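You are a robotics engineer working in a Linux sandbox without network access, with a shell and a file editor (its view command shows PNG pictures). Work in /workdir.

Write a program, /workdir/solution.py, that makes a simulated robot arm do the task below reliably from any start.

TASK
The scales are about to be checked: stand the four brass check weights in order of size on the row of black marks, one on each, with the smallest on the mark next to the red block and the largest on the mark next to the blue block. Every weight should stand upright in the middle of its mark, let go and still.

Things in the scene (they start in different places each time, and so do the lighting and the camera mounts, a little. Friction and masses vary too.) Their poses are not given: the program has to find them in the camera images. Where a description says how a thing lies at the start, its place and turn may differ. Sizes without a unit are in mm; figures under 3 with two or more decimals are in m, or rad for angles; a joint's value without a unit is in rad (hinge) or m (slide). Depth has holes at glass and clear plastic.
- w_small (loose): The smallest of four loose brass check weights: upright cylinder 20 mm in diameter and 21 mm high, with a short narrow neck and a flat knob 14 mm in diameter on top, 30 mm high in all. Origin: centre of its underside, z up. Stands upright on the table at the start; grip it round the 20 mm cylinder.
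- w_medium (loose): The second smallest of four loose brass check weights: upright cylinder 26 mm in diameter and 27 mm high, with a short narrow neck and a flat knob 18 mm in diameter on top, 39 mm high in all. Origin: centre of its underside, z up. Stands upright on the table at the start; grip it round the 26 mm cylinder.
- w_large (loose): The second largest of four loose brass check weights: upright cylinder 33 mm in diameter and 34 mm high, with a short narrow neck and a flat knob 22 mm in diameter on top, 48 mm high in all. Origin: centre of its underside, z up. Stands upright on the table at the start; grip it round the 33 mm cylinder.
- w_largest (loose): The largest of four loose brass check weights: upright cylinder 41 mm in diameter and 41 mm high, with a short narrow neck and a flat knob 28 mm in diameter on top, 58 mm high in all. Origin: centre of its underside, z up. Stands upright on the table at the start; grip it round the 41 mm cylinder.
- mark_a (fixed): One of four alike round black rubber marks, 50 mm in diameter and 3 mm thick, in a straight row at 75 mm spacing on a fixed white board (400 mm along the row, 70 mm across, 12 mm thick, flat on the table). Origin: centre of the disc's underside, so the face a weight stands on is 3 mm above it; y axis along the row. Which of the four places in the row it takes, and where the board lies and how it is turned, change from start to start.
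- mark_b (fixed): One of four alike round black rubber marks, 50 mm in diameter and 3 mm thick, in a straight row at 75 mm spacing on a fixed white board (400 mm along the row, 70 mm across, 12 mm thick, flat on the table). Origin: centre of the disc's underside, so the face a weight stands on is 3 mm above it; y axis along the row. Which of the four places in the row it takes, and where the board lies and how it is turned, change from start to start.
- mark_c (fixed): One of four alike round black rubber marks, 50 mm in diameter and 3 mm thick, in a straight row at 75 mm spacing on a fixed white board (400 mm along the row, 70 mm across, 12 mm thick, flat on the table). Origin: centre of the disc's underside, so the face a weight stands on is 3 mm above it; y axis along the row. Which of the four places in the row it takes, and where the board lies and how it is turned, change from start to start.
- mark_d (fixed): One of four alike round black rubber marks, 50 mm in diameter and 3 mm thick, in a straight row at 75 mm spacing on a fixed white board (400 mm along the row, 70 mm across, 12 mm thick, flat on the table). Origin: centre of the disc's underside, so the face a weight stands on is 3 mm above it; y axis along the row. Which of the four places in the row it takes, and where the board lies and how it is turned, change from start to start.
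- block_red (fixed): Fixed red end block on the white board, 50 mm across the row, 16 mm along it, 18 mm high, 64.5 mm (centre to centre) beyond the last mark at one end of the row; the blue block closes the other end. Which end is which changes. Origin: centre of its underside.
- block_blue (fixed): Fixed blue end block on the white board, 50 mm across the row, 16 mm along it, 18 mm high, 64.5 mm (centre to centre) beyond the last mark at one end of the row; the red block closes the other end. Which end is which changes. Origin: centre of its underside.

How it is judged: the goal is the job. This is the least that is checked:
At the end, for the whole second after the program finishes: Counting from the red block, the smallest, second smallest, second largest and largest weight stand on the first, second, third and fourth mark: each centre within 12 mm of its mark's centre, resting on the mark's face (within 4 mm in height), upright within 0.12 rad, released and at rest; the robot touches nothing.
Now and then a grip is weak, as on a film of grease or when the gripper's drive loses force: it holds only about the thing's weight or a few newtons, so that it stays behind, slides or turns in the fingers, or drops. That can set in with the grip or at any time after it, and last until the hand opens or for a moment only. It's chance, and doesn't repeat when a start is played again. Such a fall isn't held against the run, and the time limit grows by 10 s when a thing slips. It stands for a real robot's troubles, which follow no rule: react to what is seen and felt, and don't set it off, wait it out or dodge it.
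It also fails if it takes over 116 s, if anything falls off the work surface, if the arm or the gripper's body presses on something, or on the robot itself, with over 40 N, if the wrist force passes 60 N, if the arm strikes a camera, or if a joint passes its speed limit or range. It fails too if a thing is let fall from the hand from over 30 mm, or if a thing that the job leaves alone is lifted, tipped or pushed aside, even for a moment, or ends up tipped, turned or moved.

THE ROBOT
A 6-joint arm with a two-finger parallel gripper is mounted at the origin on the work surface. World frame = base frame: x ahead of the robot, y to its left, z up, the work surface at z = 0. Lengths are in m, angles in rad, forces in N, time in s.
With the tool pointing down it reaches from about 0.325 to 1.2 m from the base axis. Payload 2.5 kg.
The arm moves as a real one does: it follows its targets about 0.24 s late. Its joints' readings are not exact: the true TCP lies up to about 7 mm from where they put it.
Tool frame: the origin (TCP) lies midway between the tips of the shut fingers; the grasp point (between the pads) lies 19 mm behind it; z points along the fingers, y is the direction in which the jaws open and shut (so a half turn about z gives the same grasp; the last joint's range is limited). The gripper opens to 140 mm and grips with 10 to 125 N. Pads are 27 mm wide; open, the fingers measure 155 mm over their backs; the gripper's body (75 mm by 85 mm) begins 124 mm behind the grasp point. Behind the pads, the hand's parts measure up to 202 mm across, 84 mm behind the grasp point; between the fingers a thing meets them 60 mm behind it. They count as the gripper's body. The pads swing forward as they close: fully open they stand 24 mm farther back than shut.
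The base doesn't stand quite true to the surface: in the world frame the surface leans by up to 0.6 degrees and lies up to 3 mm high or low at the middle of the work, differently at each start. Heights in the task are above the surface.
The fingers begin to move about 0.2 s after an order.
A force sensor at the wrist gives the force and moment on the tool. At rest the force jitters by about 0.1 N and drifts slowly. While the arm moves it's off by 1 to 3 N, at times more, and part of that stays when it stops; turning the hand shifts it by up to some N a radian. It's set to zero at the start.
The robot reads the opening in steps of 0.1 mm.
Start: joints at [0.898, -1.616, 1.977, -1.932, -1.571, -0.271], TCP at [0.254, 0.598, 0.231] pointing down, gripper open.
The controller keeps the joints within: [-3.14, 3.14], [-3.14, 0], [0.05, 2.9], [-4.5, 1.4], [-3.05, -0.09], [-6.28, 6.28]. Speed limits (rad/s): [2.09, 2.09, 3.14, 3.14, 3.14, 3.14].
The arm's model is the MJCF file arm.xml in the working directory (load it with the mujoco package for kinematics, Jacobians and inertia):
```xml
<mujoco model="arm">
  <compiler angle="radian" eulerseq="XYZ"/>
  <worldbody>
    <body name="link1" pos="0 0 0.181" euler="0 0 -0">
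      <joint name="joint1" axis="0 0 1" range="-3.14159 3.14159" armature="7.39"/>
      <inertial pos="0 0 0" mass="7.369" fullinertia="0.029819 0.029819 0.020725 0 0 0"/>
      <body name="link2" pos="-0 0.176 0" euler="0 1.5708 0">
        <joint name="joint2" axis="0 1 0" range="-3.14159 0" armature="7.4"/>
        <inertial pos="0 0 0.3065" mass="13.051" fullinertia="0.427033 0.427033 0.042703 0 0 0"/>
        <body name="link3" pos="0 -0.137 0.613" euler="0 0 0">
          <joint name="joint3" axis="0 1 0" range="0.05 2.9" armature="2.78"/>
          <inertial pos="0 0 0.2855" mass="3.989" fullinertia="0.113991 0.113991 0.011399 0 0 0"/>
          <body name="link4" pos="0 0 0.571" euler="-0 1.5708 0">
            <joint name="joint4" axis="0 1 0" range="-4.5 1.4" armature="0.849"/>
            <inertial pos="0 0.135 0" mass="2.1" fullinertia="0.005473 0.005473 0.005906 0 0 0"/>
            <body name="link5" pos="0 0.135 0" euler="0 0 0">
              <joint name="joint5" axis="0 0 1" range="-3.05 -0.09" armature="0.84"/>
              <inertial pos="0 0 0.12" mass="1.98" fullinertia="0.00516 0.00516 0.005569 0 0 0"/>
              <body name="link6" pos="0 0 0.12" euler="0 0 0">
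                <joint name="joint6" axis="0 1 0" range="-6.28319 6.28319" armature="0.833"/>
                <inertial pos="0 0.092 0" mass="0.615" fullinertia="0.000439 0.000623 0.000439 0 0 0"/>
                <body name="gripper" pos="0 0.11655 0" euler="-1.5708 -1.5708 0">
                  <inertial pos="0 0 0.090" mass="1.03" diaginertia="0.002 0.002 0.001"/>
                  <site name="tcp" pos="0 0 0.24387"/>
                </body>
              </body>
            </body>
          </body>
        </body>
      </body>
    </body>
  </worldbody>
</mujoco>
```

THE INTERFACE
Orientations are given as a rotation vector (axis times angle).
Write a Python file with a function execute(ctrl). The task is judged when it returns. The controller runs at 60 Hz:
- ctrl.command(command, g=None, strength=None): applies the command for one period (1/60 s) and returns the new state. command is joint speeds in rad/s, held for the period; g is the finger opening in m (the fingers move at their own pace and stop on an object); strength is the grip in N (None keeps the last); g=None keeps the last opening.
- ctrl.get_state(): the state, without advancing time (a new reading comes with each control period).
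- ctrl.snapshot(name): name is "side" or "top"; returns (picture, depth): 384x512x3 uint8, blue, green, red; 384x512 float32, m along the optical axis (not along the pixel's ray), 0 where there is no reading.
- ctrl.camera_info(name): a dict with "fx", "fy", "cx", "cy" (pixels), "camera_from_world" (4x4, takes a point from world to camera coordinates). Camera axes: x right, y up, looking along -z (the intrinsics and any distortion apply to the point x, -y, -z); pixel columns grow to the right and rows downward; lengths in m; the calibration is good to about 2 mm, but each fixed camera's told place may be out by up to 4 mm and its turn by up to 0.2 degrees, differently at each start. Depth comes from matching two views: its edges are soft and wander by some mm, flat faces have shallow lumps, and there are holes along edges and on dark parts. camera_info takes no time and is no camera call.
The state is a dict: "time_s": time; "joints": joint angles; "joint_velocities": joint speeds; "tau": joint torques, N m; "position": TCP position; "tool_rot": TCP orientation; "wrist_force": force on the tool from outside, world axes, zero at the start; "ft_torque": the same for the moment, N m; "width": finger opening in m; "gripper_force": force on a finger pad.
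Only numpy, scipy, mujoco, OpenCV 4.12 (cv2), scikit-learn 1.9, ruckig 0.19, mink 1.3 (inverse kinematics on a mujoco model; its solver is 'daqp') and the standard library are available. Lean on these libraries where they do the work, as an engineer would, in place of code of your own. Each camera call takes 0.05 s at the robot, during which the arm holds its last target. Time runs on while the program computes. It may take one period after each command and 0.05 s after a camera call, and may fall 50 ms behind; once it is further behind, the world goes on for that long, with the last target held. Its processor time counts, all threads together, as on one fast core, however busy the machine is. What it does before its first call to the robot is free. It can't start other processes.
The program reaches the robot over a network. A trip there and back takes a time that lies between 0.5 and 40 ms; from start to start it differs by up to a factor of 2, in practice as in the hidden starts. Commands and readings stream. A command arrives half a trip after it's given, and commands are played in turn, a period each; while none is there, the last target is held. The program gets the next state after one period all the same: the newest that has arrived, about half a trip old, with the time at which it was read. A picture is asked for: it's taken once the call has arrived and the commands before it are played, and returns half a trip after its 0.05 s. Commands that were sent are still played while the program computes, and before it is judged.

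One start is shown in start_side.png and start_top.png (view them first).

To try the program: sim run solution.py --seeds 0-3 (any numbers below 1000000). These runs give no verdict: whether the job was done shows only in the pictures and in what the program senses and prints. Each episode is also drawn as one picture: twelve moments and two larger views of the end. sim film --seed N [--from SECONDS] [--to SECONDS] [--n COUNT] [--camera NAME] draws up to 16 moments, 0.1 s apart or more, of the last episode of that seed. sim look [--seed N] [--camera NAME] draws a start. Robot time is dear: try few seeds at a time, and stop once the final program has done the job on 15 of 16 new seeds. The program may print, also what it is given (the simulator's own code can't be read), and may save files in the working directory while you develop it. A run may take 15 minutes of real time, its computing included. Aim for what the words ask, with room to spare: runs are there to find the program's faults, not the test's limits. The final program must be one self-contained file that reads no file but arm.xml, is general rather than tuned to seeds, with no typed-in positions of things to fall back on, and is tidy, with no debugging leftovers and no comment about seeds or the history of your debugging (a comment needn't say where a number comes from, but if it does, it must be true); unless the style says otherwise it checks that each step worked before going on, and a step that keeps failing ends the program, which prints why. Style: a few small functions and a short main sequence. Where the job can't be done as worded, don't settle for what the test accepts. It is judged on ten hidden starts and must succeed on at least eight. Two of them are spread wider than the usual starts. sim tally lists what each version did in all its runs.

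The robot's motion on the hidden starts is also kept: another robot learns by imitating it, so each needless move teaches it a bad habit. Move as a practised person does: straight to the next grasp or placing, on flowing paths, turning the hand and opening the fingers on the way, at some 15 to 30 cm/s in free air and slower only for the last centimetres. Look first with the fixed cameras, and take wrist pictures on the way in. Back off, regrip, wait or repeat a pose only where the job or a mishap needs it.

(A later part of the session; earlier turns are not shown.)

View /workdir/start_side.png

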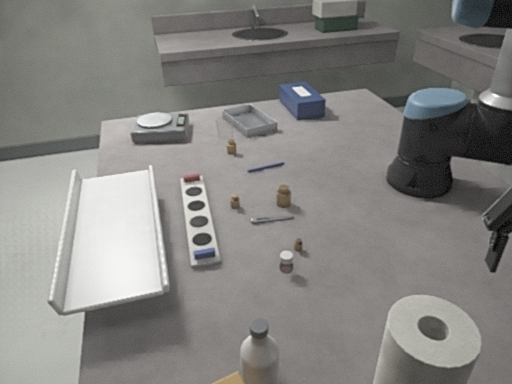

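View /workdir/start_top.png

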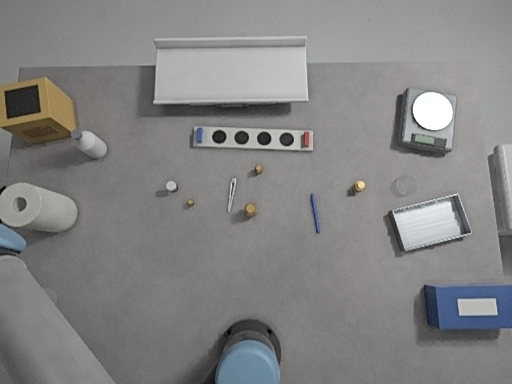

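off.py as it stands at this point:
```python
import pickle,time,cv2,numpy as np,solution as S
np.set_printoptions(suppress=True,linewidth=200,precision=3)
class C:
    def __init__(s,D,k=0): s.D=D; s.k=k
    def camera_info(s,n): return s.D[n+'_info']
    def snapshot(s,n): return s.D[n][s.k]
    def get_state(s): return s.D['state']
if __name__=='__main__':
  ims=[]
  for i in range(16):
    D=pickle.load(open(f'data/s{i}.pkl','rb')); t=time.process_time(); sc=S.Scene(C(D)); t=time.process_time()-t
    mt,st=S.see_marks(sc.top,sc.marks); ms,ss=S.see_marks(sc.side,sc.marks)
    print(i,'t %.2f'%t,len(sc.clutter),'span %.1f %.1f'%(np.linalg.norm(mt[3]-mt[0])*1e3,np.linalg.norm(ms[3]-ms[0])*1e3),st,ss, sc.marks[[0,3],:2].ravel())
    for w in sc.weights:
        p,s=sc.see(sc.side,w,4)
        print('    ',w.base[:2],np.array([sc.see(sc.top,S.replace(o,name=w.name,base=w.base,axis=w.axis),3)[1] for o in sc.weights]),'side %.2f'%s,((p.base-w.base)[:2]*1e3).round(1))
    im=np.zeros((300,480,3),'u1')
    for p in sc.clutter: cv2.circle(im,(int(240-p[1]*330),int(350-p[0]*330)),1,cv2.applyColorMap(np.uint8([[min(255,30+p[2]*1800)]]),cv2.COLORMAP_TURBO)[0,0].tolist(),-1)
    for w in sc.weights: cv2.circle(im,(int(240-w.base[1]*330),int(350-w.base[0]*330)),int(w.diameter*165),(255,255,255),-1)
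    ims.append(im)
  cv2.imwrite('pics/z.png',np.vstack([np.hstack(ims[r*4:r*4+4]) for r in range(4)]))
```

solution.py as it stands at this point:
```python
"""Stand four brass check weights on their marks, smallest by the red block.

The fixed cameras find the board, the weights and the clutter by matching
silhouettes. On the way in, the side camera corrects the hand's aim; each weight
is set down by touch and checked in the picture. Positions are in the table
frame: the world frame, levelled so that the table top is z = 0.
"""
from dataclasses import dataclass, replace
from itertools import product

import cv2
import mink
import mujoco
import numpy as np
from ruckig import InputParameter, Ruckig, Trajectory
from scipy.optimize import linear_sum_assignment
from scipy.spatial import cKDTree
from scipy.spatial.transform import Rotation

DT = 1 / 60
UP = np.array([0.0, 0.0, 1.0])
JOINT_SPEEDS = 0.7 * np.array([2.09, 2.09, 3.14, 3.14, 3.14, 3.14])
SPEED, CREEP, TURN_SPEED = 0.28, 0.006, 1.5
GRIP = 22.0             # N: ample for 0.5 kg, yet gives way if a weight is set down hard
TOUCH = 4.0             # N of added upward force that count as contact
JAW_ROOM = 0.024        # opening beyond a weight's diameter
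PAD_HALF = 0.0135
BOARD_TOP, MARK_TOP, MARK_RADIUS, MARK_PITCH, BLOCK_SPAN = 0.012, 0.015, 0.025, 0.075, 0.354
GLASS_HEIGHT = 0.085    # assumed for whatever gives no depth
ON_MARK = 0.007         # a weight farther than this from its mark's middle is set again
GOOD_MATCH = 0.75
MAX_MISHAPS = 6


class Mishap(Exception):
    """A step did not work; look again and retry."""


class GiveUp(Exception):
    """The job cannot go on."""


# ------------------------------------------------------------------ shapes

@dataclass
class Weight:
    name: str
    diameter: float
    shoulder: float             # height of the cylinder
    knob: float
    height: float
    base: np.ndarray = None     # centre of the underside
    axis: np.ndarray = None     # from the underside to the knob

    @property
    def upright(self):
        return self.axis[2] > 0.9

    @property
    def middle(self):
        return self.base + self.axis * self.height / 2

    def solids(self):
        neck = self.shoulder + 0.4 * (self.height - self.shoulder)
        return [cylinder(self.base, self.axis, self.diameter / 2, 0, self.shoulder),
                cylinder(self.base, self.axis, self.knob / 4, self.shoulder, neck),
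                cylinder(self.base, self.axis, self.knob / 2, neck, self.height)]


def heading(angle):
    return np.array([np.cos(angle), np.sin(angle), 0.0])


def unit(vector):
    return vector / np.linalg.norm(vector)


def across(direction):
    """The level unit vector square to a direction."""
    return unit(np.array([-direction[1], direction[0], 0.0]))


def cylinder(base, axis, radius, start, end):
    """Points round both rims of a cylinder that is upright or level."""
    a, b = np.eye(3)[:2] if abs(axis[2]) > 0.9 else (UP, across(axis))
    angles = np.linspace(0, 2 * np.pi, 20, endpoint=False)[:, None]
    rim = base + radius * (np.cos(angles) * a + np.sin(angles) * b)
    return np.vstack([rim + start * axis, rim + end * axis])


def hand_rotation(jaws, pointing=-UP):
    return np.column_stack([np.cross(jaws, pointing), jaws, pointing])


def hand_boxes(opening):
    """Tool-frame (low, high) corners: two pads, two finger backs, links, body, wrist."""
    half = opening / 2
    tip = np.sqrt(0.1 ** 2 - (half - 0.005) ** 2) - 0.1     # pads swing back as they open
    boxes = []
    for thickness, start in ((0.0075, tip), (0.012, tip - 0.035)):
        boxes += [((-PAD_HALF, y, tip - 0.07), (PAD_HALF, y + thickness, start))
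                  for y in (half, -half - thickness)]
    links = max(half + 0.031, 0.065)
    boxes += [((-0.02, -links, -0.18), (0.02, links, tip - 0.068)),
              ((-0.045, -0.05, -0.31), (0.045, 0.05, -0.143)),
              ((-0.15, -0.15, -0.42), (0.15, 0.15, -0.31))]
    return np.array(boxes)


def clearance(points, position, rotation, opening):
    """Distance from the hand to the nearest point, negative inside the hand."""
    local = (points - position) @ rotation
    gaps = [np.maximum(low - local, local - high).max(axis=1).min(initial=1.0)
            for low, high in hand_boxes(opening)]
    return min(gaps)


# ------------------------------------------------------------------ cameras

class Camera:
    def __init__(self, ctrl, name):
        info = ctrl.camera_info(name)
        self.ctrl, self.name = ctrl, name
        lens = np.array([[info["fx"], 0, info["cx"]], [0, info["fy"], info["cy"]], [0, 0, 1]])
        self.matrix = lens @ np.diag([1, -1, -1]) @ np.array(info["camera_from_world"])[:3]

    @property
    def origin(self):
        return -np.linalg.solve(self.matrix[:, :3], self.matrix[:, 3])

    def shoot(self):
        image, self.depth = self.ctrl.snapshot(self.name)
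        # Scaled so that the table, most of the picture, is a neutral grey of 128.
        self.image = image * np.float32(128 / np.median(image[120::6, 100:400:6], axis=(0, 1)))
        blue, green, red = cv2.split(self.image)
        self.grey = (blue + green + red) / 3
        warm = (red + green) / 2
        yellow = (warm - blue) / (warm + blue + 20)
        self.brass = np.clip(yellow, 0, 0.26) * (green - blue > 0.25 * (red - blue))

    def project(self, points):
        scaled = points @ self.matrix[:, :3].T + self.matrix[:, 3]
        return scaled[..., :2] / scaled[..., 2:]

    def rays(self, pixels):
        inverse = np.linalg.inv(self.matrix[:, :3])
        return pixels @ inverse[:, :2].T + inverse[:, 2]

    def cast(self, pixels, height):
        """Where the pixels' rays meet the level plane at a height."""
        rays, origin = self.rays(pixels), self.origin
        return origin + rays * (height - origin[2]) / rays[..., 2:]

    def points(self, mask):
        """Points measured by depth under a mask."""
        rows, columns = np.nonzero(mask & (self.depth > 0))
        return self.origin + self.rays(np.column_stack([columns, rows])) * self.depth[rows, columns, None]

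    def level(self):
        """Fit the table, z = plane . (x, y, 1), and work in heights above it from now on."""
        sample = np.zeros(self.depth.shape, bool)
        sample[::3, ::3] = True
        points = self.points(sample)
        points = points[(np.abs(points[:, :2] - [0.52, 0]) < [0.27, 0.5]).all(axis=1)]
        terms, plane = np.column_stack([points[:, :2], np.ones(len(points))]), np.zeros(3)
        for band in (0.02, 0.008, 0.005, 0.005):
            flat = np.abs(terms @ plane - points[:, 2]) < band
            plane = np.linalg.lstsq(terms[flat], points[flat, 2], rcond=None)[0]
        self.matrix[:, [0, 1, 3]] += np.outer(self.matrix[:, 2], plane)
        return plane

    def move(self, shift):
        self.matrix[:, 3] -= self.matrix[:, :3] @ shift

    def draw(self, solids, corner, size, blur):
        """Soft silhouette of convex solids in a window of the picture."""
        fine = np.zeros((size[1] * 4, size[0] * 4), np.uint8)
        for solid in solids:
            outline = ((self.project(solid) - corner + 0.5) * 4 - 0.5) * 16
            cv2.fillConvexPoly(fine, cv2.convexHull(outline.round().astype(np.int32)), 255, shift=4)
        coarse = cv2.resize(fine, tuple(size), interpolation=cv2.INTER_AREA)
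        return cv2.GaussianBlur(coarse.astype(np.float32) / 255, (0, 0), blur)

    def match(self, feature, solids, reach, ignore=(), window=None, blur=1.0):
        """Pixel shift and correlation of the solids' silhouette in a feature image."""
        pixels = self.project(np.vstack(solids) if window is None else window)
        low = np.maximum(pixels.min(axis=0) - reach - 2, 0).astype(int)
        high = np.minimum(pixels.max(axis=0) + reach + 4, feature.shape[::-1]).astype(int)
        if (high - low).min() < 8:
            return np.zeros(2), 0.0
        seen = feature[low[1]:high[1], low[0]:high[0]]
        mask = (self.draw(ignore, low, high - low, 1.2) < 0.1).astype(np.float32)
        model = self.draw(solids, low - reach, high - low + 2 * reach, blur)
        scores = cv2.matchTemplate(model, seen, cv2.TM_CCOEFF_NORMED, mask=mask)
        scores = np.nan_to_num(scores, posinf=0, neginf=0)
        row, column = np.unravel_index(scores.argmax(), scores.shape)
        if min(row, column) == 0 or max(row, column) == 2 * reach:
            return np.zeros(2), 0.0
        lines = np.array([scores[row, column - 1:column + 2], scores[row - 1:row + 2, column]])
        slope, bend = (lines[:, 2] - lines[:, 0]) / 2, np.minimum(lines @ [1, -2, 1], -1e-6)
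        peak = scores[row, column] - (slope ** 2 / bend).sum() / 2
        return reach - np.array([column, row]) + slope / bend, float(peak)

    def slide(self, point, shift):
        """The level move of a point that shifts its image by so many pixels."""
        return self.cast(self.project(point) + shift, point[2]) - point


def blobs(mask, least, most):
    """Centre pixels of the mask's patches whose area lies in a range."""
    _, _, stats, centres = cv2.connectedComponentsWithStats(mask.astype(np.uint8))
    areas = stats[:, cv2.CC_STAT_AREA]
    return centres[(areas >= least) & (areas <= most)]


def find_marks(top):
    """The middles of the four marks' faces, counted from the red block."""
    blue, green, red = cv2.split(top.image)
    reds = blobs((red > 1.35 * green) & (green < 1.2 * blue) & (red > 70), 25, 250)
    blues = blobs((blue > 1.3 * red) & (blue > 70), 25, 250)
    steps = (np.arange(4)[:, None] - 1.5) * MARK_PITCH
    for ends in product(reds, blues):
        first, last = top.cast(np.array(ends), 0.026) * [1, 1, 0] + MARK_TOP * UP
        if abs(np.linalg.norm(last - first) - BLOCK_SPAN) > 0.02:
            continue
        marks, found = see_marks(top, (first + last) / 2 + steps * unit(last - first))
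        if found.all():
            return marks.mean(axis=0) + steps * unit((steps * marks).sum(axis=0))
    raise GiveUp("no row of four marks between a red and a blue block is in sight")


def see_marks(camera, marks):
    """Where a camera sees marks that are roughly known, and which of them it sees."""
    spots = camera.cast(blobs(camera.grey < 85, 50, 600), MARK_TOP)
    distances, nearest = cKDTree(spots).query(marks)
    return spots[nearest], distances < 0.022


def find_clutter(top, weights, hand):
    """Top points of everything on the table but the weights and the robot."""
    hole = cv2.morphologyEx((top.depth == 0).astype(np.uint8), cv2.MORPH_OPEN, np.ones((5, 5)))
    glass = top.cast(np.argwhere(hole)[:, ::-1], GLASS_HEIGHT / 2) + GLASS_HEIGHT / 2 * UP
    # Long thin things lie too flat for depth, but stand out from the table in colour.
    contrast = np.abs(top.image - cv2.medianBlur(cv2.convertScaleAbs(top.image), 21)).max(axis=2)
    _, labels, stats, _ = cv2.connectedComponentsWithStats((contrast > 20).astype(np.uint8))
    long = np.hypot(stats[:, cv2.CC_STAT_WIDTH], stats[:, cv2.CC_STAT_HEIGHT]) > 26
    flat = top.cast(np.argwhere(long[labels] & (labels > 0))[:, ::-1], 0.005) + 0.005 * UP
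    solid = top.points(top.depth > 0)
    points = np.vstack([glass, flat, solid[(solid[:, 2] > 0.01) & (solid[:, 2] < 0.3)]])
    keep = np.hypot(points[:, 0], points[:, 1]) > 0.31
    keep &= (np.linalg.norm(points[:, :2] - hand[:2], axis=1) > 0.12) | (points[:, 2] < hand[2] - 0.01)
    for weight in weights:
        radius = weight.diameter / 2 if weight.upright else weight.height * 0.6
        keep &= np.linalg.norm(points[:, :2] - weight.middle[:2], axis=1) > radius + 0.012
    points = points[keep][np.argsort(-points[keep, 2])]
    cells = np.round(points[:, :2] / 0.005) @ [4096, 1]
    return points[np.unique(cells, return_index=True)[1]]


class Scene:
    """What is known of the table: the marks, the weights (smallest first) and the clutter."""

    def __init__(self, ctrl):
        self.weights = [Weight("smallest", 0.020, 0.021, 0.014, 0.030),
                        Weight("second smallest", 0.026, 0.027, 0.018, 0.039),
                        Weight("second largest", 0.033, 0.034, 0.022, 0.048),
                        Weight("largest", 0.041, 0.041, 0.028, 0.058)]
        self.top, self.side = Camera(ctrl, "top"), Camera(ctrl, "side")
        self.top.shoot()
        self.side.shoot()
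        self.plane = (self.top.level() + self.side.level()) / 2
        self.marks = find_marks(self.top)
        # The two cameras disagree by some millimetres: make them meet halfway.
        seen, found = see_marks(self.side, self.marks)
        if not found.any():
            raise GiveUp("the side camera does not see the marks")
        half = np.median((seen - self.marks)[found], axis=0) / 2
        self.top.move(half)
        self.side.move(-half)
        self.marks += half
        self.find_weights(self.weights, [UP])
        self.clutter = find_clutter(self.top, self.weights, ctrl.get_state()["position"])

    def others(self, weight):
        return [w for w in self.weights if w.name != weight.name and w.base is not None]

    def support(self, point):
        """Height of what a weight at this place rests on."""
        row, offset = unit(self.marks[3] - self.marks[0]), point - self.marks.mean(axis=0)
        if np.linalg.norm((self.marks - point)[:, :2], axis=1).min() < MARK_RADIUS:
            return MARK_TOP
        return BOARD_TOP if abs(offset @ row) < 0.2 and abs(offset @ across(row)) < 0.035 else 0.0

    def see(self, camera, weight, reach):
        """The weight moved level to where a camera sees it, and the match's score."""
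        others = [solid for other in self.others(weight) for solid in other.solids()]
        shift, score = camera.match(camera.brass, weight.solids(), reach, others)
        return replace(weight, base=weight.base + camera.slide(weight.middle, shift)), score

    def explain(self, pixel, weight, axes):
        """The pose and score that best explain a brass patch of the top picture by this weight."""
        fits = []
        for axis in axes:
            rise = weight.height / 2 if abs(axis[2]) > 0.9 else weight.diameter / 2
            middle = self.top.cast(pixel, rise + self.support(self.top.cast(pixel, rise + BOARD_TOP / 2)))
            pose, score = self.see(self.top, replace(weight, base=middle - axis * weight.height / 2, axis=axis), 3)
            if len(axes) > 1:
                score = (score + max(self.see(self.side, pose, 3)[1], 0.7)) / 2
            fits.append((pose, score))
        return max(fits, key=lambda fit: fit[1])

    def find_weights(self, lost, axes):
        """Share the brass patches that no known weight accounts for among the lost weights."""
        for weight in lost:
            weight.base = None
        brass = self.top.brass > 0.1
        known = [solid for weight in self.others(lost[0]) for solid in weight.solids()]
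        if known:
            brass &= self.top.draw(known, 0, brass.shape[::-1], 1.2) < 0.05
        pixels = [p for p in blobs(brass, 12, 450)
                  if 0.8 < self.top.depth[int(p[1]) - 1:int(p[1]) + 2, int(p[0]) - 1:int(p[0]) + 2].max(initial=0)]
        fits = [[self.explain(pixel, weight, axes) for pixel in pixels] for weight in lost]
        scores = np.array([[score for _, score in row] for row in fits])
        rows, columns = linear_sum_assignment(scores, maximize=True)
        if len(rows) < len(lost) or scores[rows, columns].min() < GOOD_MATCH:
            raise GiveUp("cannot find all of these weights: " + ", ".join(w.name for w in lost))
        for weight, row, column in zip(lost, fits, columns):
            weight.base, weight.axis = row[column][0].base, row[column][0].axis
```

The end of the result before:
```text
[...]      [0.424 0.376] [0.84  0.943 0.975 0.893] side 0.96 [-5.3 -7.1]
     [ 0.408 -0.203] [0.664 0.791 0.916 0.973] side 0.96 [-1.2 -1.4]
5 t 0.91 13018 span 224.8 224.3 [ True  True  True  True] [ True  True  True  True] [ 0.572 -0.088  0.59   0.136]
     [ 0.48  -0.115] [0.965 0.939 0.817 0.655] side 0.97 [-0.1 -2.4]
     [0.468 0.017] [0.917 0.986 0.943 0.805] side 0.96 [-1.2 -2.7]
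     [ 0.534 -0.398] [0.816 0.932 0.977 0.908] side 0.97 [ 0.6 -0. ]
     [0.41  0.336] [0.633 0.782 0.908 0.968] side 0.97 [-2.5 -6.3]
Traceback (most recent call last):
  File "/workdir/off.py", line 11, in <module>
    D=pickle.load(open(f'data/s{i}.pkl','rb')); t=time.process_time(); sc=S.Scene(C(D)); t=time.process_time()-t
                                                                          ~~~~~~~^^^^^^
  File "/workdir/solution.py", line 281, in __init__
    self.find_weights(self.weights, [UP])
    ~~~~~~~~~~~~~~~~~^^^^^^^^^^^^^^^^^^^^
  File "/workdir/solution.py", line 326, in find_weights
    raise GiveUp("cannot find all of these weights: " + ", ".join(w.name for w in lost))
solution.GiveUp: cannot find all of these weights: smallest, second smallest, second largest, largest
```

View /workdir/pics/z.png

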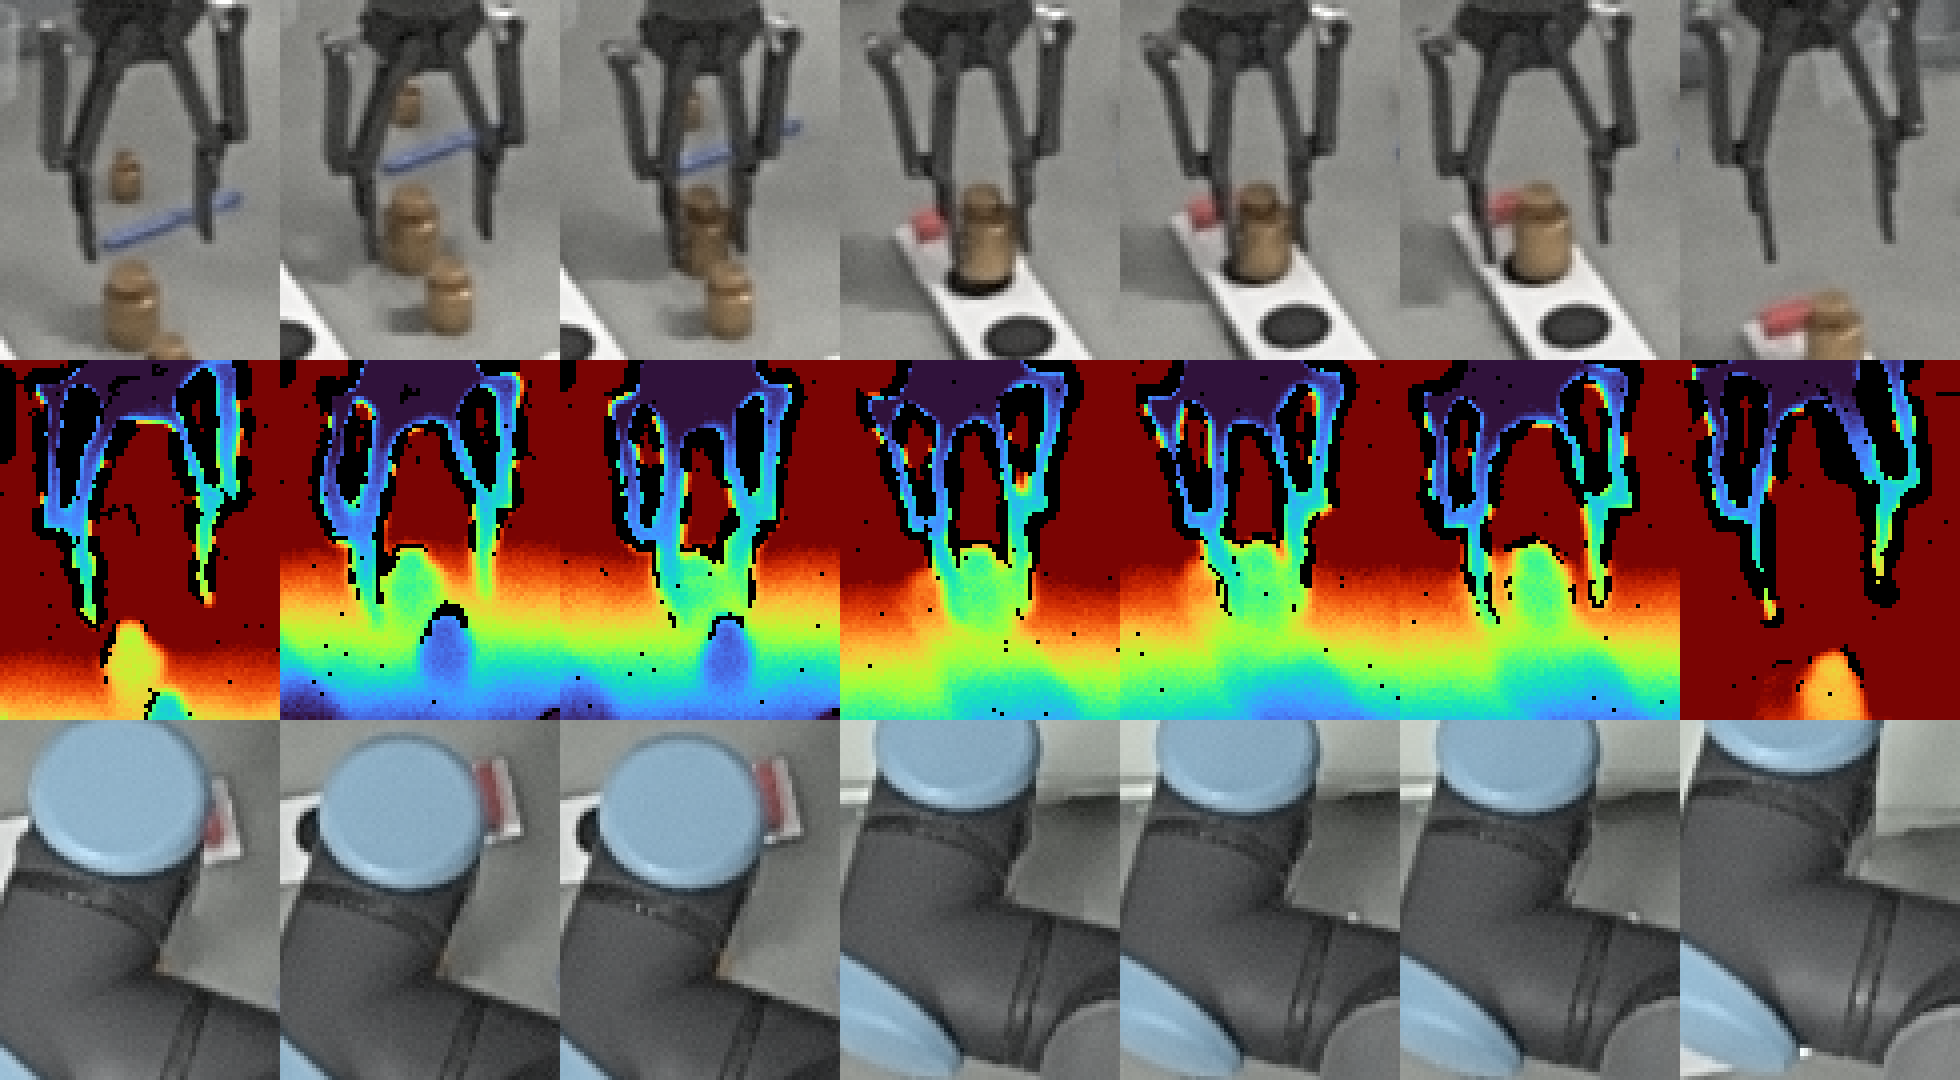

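```bash
cd /workdir; python - <<'E'
s=open('solution.py').read()
a=s.index("        pixels = [p for p in blobs(brass"); b=s.index("        fits = [[self.explain")
s=s[:a]+'''        pixels = blobs(brass, 12, 450)
        pixels = pixels[(np.abs(self.top.cast(pixels, 0)[:, :2] - [0.55, 0]) < [0.4, 0.62]).all(axis=1)]
'''+s[b:]
s=s.replace("50, 600), MARK_TOP)","50, 600), (BOARD_TOP + MARK_TOP) / 2)\n    spots[:, 2] = MARK_TOP")
open('solution.py','w').write(s)
E
export OMP_NUM_THREADS=1 OPENBLAS_NUM_THREADS=1; python off.py | grep -v '^  ' ; cat > off2.py <<'E'
from off import *
R=[];tiles=[]
for i in range(16):
    D=pickle.load(open(f'data/s{i}.pkl','rb')); sc=S.Scene(C(D))
    for w in sc.weights:
        oth=[x for o in sc.others(w) for x in o.solids()]
        sh,s=sc.side.match(sc.side.brass,w.solids(),4,oth)
        R.append([*w.base[:2],w.diameter*1e3,*sh,s,sc.see(sc.top,w,3)[1]])
        if w.diameter>.04:
          for cam in (sc.side,sc.top):
            p=sc.see(cam,w,4)[0]; c=(cam.project(p.middle)-18).astype(int)
            m=cam.draw(p.solids(),c,(36,36),1.0); o=cam.brass[c[1]:c[1]+36,c[0]:c[0]+36]/.26; g=cam.image[c[1]:c[1]+36,c[0]:c[0]+36]
            t=cv2.resize(np.hstack([g,np.dstack([m,o,m])*255]),None,fx=6,fy=6,interpolation=cv2.INTER_NEAREST)
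            for so in p.solids(): cv2.polylines(t,[cv2.convexHull(((cam.project(so)-c+.5)*6).astype('i4'))],True,(0,0,255))
            tiles.append(t)
R=np.array(R); print(R[:,3:].mean(0),R[:,3:].std(0),R[:,5:].min(0))
A=np.c_[R[:,0]-.5,R[:,1],R[:,2]-30,np.ones(len(R))]; c=np.linalg.lstsq(A,R[:,3:5],rcond=None)[0]; print(c,(A@c-R[:,3:5]).std(0))
cv2.imwrite('pics/z2.png',np.vstack([np.hstack(tiles[r*4:r*4+4]) for r in range(4)]))
E
python off2.py
```

View /workdir/pics/z.png

View /workdir/pics/z2.png

```text
0 t 1.59 12329 span 224.8 224.7 [ True  True  True  True] [ True  True  True  True] [ 0.646 -0.196  0.685  0.026]
1 t 0.97 12225 span 224.0 224.7 [ True  True  True  True] [ True  True  True  True] [ 0.636 -0.014  0.6    0.208]
2 t 0.85 13168 span 225.3 224.8 [ True  True  True  True] [ True  True  True  True] [ 0.692  0.094  0.66  -0.129]
3 t 0.51 13930 span 224.9 225.1 [ True  True  True  True] [ True  True  True  True] [ 0.621  0.118  0.628 -0.106]
4 t 0.47 13309 span 225.6 224.8 [ True  True  True  True] [ True  True  True  True] [ 0.598 -0.037  0.633  0.185]
5 t 0.35 13007 span 225.1 224.8 [ True  True  True  True] [ True  True  True  True] [ 0.572 -0.089  0.59   0.136]
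Traceback (most recent call last):
  File "/workdir/off.py", line 11, in <module>
    D=pickle.load(open(f'data/s{i}.pkl','rb')); t=time.process_time(); sc=S.Scene(C(D)); t=time.process_time()-t
                                                                          ~~~~~~~^^^^^^
  File "/workdir/solution.py", line 282, in __init__
    self.find_weights(self.weights, [UP])
    ~~~~~~~~~~~~~~~~~^^^^^^^^^^^^^^^^^^^^
  File "/workdir/solution.py", line 327, in find_weights
    raise GiveUp("cannot find all of these weights: " + ", ".join(w.name for w in lost))
solution.GiveUp: cannot find all of these weights: smallest, second smallest, second largest, largest
Traceback (most recent call last):
  File "/workdir/off2.py", line 4, in <module>
    D=pickle.load(open(f'data/s{i}.pkl','rb')); sc=S.Scene(C(D))
                                                   ~~~~~~~^^^^^^
  File "/workdir/solution.py", line 282, in __init__
    self.find_weights(self.weights, [UP])
    ~~~~~~~~~~~~~~~~~^^^^^^^^^^^^^^^^^^^^
  File "/workdir/solution.py", line 327, in find_weights
    raise GiveUp("cannot find all of these weights: " + ", ".join(w.name for w in lost))
solution.GiveUp: cannot find all of these weights: smallest, second smallest, second largest, largest
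```

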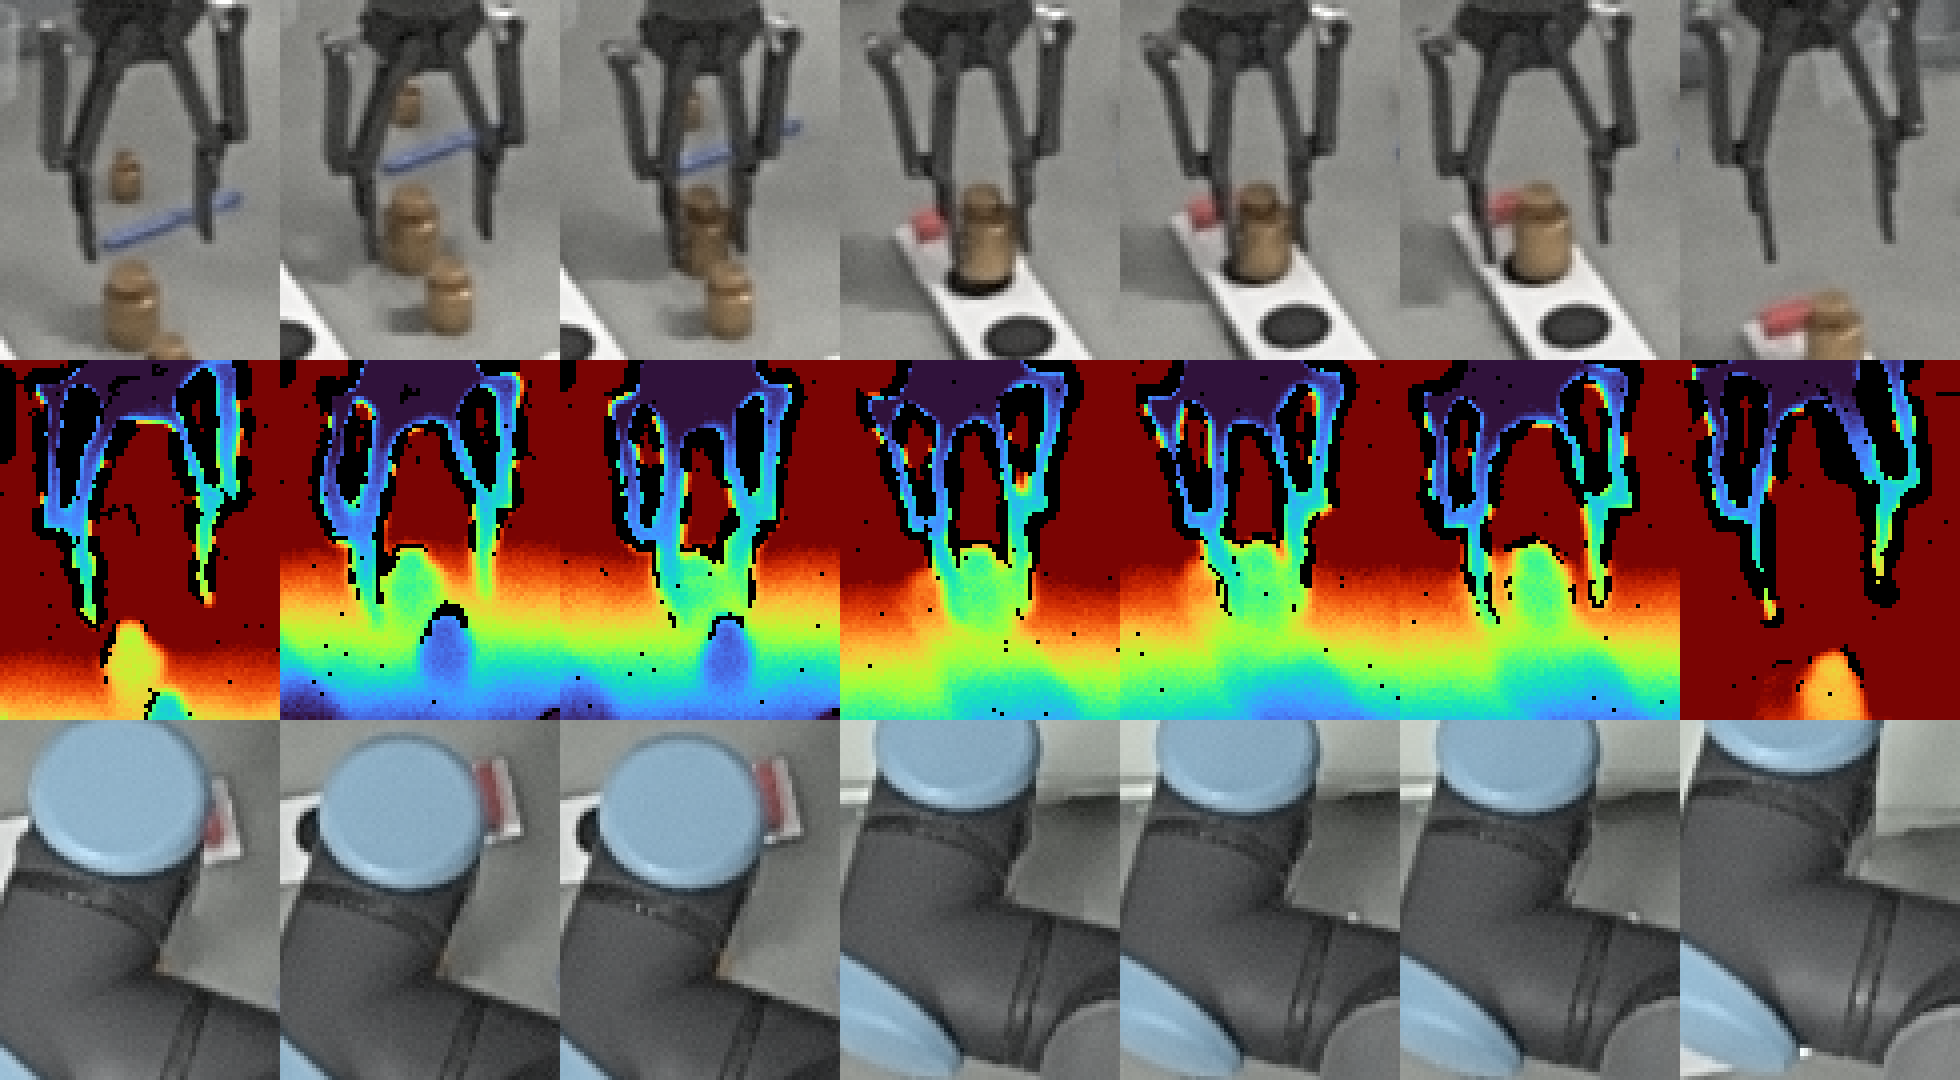

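```text
The path /workdir/pics/z2.png does not exist. Please provide a valid path.
```

```bash
cd /workdir; cat > t.py <<'E'
from off import *
D=pickle.load(open('data/s6.pkl','rb')); sc=S.Scene.__new__(S.Scene)
try: sc.__init__(C(D))
except Exception as e: print(e)
for p in S.blobs(sc.top.brass>.1,1,9000):
    print(p,sc.top.cast(p,0),[round(sc.explain(p,w,[S.UP])[1],2) for w in sc.weights], (sc.top.brass[int(p[1])-6:int(p[1])+7,int(p[0])-6:int(p[0])+7]>.1).sum())
print(sc.top.brass[194:207,179:192])
E
python t.py
```

```text
cannot find all of these weights: smallest, second smallest, second largest, largest
[ 37.625 113.461] [0.768 0.701 0.   ] [0.0, 0.0, 0.0, 0.0] 162
[142.186 195.163] [0.495 0.323 0.   ] [0.96, 0.98, 0.89, 0.75] 43
[344.007 200.757] [ 0.492 -0.329  0.   ] [0.7, 0.82, 0.94, 0.97] 140
[184.8 200.7] [0.48  0.184 0.   ] [0.98, 0.93, 0.8, 0.66] 10
[234.762 214.27 ] [0.44  0.022 0.   ] [0.85, 0.96, 0.98, 0.9] 63
[[0.001 0.005 0.007 0.005 0.008 0.01  0.008 0.006 0.006 0.    0.001 0.006 0.001]
 [0.    0.    0.011 0.012 0.014 0.014 0.015 0.013 0.009 0.    0.001 0.    0.005]
 [0.    0.011 0.013 0.023 0.031 0.039 0.031 0.026 0.016 0.009 0.006 0.001 0.001]
 [0.006 0.012 0.025 0.045 0.056 0.063 0.064 0.048 0.027 0.017 0.008 0.006 0.   ]
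 [0.011 0.02  0.038 0.064 0.088 0.089 0.099 0.093 0.049 0.028 0.016 0.006 0.006]
 [0.013 0.025 0.056 0.08  0.096 0.099 0.091 0.125 0.095 0.037 0.02  0.012 0.006]
 [0.012 0.028 0.059 0.093 0.105 0.107 0.098 0.139 0.092 0.045 0.02  0.011 0.   ]
 [0.011 0.025 0.048 0.097 0.103 0.109 0.122 0.126 0.091 0.051 0.024 0.012 0.005]
 [0.011 0.019 0.035 0.066 0.097 0.094 0.125 0.108 0.085 0.039 0.021 0.013 0.007]
 [0.007 0.013 0.021 0.038 0.057 0.074 0.087 0.068 0.049 0.024 0.015 0.009 0.009]
 [0.007 0.009 0.013 0.02  0.031 0.04  0.039 0.038 0.024 0.019 0.008 0.008 0.   ]
 [0.005 0.007 0.007 0.014 0.015 0.019 0.021 0.018 0.013 0.01  0.009 0.007 0.008]
 [0.007 0.005 0.    0.01  0.009 0.011 0.009 0.012 0.008 0.008 0.008 0.008 0.   ]]
```

```bash
cd /workdir; sed -i 's/brass = self.top.brass > 0.1$/brass = self.top.brass > 0.055/; s/blobs(brass, 12, 450)/blobs(brass, 8, 600)/' solution.py; export OMP_NUM_THREADS=1 OPENBLAS_NUM_THREADS=1; python off.py | tail -52; python off2.py
```

```text
Still running in the background as job /tmp/bash_jobs.1000/dd989c65311d (pid 10174).
```

```bash
cd /tmp/bash_jobs.1000/dd989c65311d; cat stdout stderr; ps aux | grep python | head; uptime
```

```text
agent    10210  0.0  0.0   4320  2596 ?        S    08:58   0:00 grep python
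 08:58:07 up  2:29,  0 users,  load average: 1.08, 1.02, 1.01
```

```bash
cd /workdir; kill -- -$(cat /tmp/bash_jobs.1000/dd989c65311d/pid); export OMP_NUM_THREADS=1 OPENBLAS_NUM_THREADS=1; timeout 60 python -u -c "
import faulthandler; faulthandler.dump_traceback_later(40,exit=True)
import runpy; runpy.run_path('off.py',run_name='__main__')" 2>&1 | tail -70
```

```text
0 t 1.01 12329 span 224.8 224.7 [ True  True  True  True] [ True  True  True  True] [ 0.646 -0.196  0.685  0.026]
     [0.423 0.032] [0.959 0.946 0.839 0.689] side 0.98 [-1.6 -0.7]
     [ 0.425 -0.072] [0.909 0.983 0.945 0.82 ] side 0.96 [-1.9 -1.2]
     [0.35  0.318] [0.815 0.917 0.965 0.902] side 0.97 [-1.7 -2.4]
     [ 0.374 -0.203] [0.669 0.81  0.93  0.979] side 0.97 [-0.8  1.3]
Timeout (0:00:40)!
Thread 0x00007f84154b8780 (most recent call first):
  File "off.py", line 18 in <module>
  File "<frozen runpy>", line 88 in _run_code
  File "<frozen runpy>", line 98 in _run_module_code
  File "<frozen runpy>", line 294 in run_path
  File "<string>", line 3 in <module>
```

```bash
cd /workdir; export OMP_NUM_THREADS=1 OPENBLAS_NUM_THREADS=1; python - <<'E'
s=open('off.py').read()
s=s.replace("cv2.applyColorMap(np.uint8([[min(255,30+p[2]*1800)]]),cv2.COLORMAP_TURBO)[0,0].tolist()","LUT[int(min(255,30+p[2]*1800))]").replace("class C:","LUT=cv2.applyColorMap(np.arange(256,dtype='u1')[None],cv2.COLORMAP_TURBO)[0].tolist()\nclass C:")
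open('off.py','w').write(s)
E
timeout 100 python off.py | tail -50; timeout 100 python off2.py
```

View /workdir/pics/z.png

View /workdir/pics/z2.png

```text
6 t 1.75 12223 span 223.9 224.0 [ True  True  True  True] [ True  True  True  True] [ 0.68   0.112  0.671 -0.113]
     [0.48  0.183] [0.984 0.929 0.801 0.66 ] side 0.95 [-1.1 -1.2]
     [0.492 0.318] [0.96  0.98  0.892 0.748] side 0.96 [-0.6 -1.4]
     [0.436 0.021] [0.852 0.959 0.984 0.895] side 0.95 [-1.3  0.2]
     [ 0.488 -0.322] [0.704 0.826 0.936 0.974] side 0.94 [-2.9  2.5]
7 t 0.83 13857 span 224.6 224.6 [ True  True  True  True] [ True  True  True  True] [ 0.65  -0.077  0.672  0.147]
     [ 0.508 -0.   ] [0.966 0.947 0.835 0.685] side 0.97 [ 0.1 -2. ]
     [0.442 0.319] [0.942 0.971 0.904 0.765] side 0.97 [-0.4 -1.8]
     [ 0.388 -0.413] [0.822 0.932 0.973 0.897] side 0.97 [ 0.  -1.7]
     [ 0.521 -0.229] [0.7   0.837 0.948 0.972] side 0.96 [-0.7  0.9]
8 t 0.63 13271 span 224.9 223.4 [ True  True  True  True] [ True  True  True  True] [ 0.573  0.138  0.596 -0.086]
     [0.43  0.182] [0.971 0.979 0.872 0.701] side 0.86 [ 0.9 -1.1]
     [0.457 0.066] [0.919 0.984 0.938 0.803] side 0.90 [-1.4 -4. ]
     [ 0.406 -0.18 ] [0.784 0.917 0.975 0.908] side 0.93 [-1.  -2.6]
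     [ 0.461 -0.27 ] [0.666 0.801 0.929 0.974] side 0.95 [-1.5 -3.3]
9 t 0.51 12947 span 225.1 225.2 [ True  True  True  True] [ True  True  True  True] [ 0.695 -0.112  0.673  0.112]
     [0.504 0.098] [0.971 0.948 0.816 0.66 ] side 0.95 [0.4 4.1]
     [ 0.464 -0.05 ] [0.912 0.985 0.953 0.824] side 0.96 [-1.9 -3.8]
     [0.522 0.154] [0.821 0.936 0.982 0.909] side 0.96 [-3.3 -5.1]
     [ 0.34  -0.375] [0.645 0.781 0.914 0.976] side 0.97 [1.4 0.2]
10 t 1.51 12980 span 224.6 223.7 [ True  True  True  True] [ True  True  True  True] [ 0.64   0.073  0.61  -0.15 ]
     [0.465 0.099] [0.973 0.968 0.862 0.703] side 0.98 [-1.7 -2.3]
     [0.37  0.237] [0.913 0.98  0.949 0.819] side 0.97 [-2.  -3.8]
     [ 0.43  -0.072] [0.8   0.915 0.985 0.95 ] side 0.97 [-1.8 -1. ]
     [ 0.52  -0.402] [0.672 0.802 0.923 0.976] side 0.97 [0.2 1.1]
11 t 1.87 14213 span 223.8 225.9 [ True  True  True  True] [ True  True  True  True] [ 0.561  0.003  0.524 -0.218]
     [ 0.425 -0.182] [0.962 0.954 0.843 0.688] side 0.97 [-3.6 -3. ]
     [0.378 0.188] [0.907 0.984 0.951 0.818] side 0.93 [-5.5 -2.2]
     [ 0.365 -0.41 ] [0.814 0.933 0.963 0.871] side 0.95 [-4.  -5.5]
     [0.543 0.193] [0.703 0.834 0.945 0.98 ] side 0.96 [-2.5 -0. ]
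12 t 1.01 12810 span 224.1 225.5 [ True  True  True  True] [ True  True  True  True] [0.576 0.278 0.549 0.055]
     [0.423 0.35 ] [0.955 0.963 0.854 0.704] side 0.96 [-2.4 -1.8]
     [ 0.418 -0.135] [0.907 0.956 0.898 0.766] side 0.94 [ 0.8 -0.8]
     [0.48  0.175] [0.795 0.912 0.978 0.92 ] side 0.95 [-1.1 -3.3]
     [ 0.541 -0.375] [0.673 0.804 0.916 0.963] side 0.92 [ 3.4 -0.5]
13 t 2.02 13044 span 224.3 225.2 [ True  True  True  True] [ True  True  True  True] [0.592 0.239 0.573 0.015]
     [0.435 0.21 ] [0.949 0.962 0.864 0.709] side 0.97 [-1.3 -1.8]
     [0.389 0.337] [0.849 0.913 0.904 0.793] side 0.97 [-1.8 -2.9]
     [ 0.454 -0.156] [0.806 0.924 0.986 0.934] side 0.94 [-0.3  3.3]
     [ 0.361 -0.276] [0.69  0.822 0.933 0.978] side 0.97 [-0.4  0.6]
14 t 1.17 13713 span 225.5 225.6 [ True  True  True  True] [ True  True  True  True] [ 0.631  0.064  0.661 -0.159]
     [0.461 0.033] [0.967 0.96  0.854 0.702] side 0.96 [-0.1 -0.6]
     [0.534 0.127] [0.906 0.968 0.924 0.791] side 0.96 [-0.6 -1.5]
     [ 0.479 -0.279] [0.785 0.902 0.965 0.915] side 0.95 [-0.7 -0.8]
     [0.429 0.369] [0.641 0.789 0.926 0.978] side 0.97 [-0.1 -1.8]
15 t 1.66 13404 span 224.5 224.0 [ True  True  True  True] [ True  True  True  True] [ 0.556 -0.113  0.593  0.109]
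     [0.503 0.421] [0.974 0.94  0.823 0.673] side 0.96 [ 0.2 -3.9]
     [ 0.389 -0.329] [0.881 0.971 0.957 0.832] side 0.95 [-0.7  1.7]
     [ 0.423 -0.16 ] [0.794 0.912 0.98  0.943] side 0.96 [-1.1  0.5]
     [0.433 0.223] [0.69  0.818 0.937 0.977] side 0.96 [-0.8 -3. ]
[ 0.219 -0.435  0.959  0.973] [0.447 0.578 0.019 0.012] [0.858 0.913]
[[-0.512  0.932]
 [ 0.219 -1.516]
 [ 0.002 -0.011]
 [ 0.194 -0.39 ]] [0.443 0.444]
[ WARN:0@18.587] global loadsave.cpp:1063 imwrite_ Unsupported depth image for selected encoder is fallbacked to CV_8U.
```

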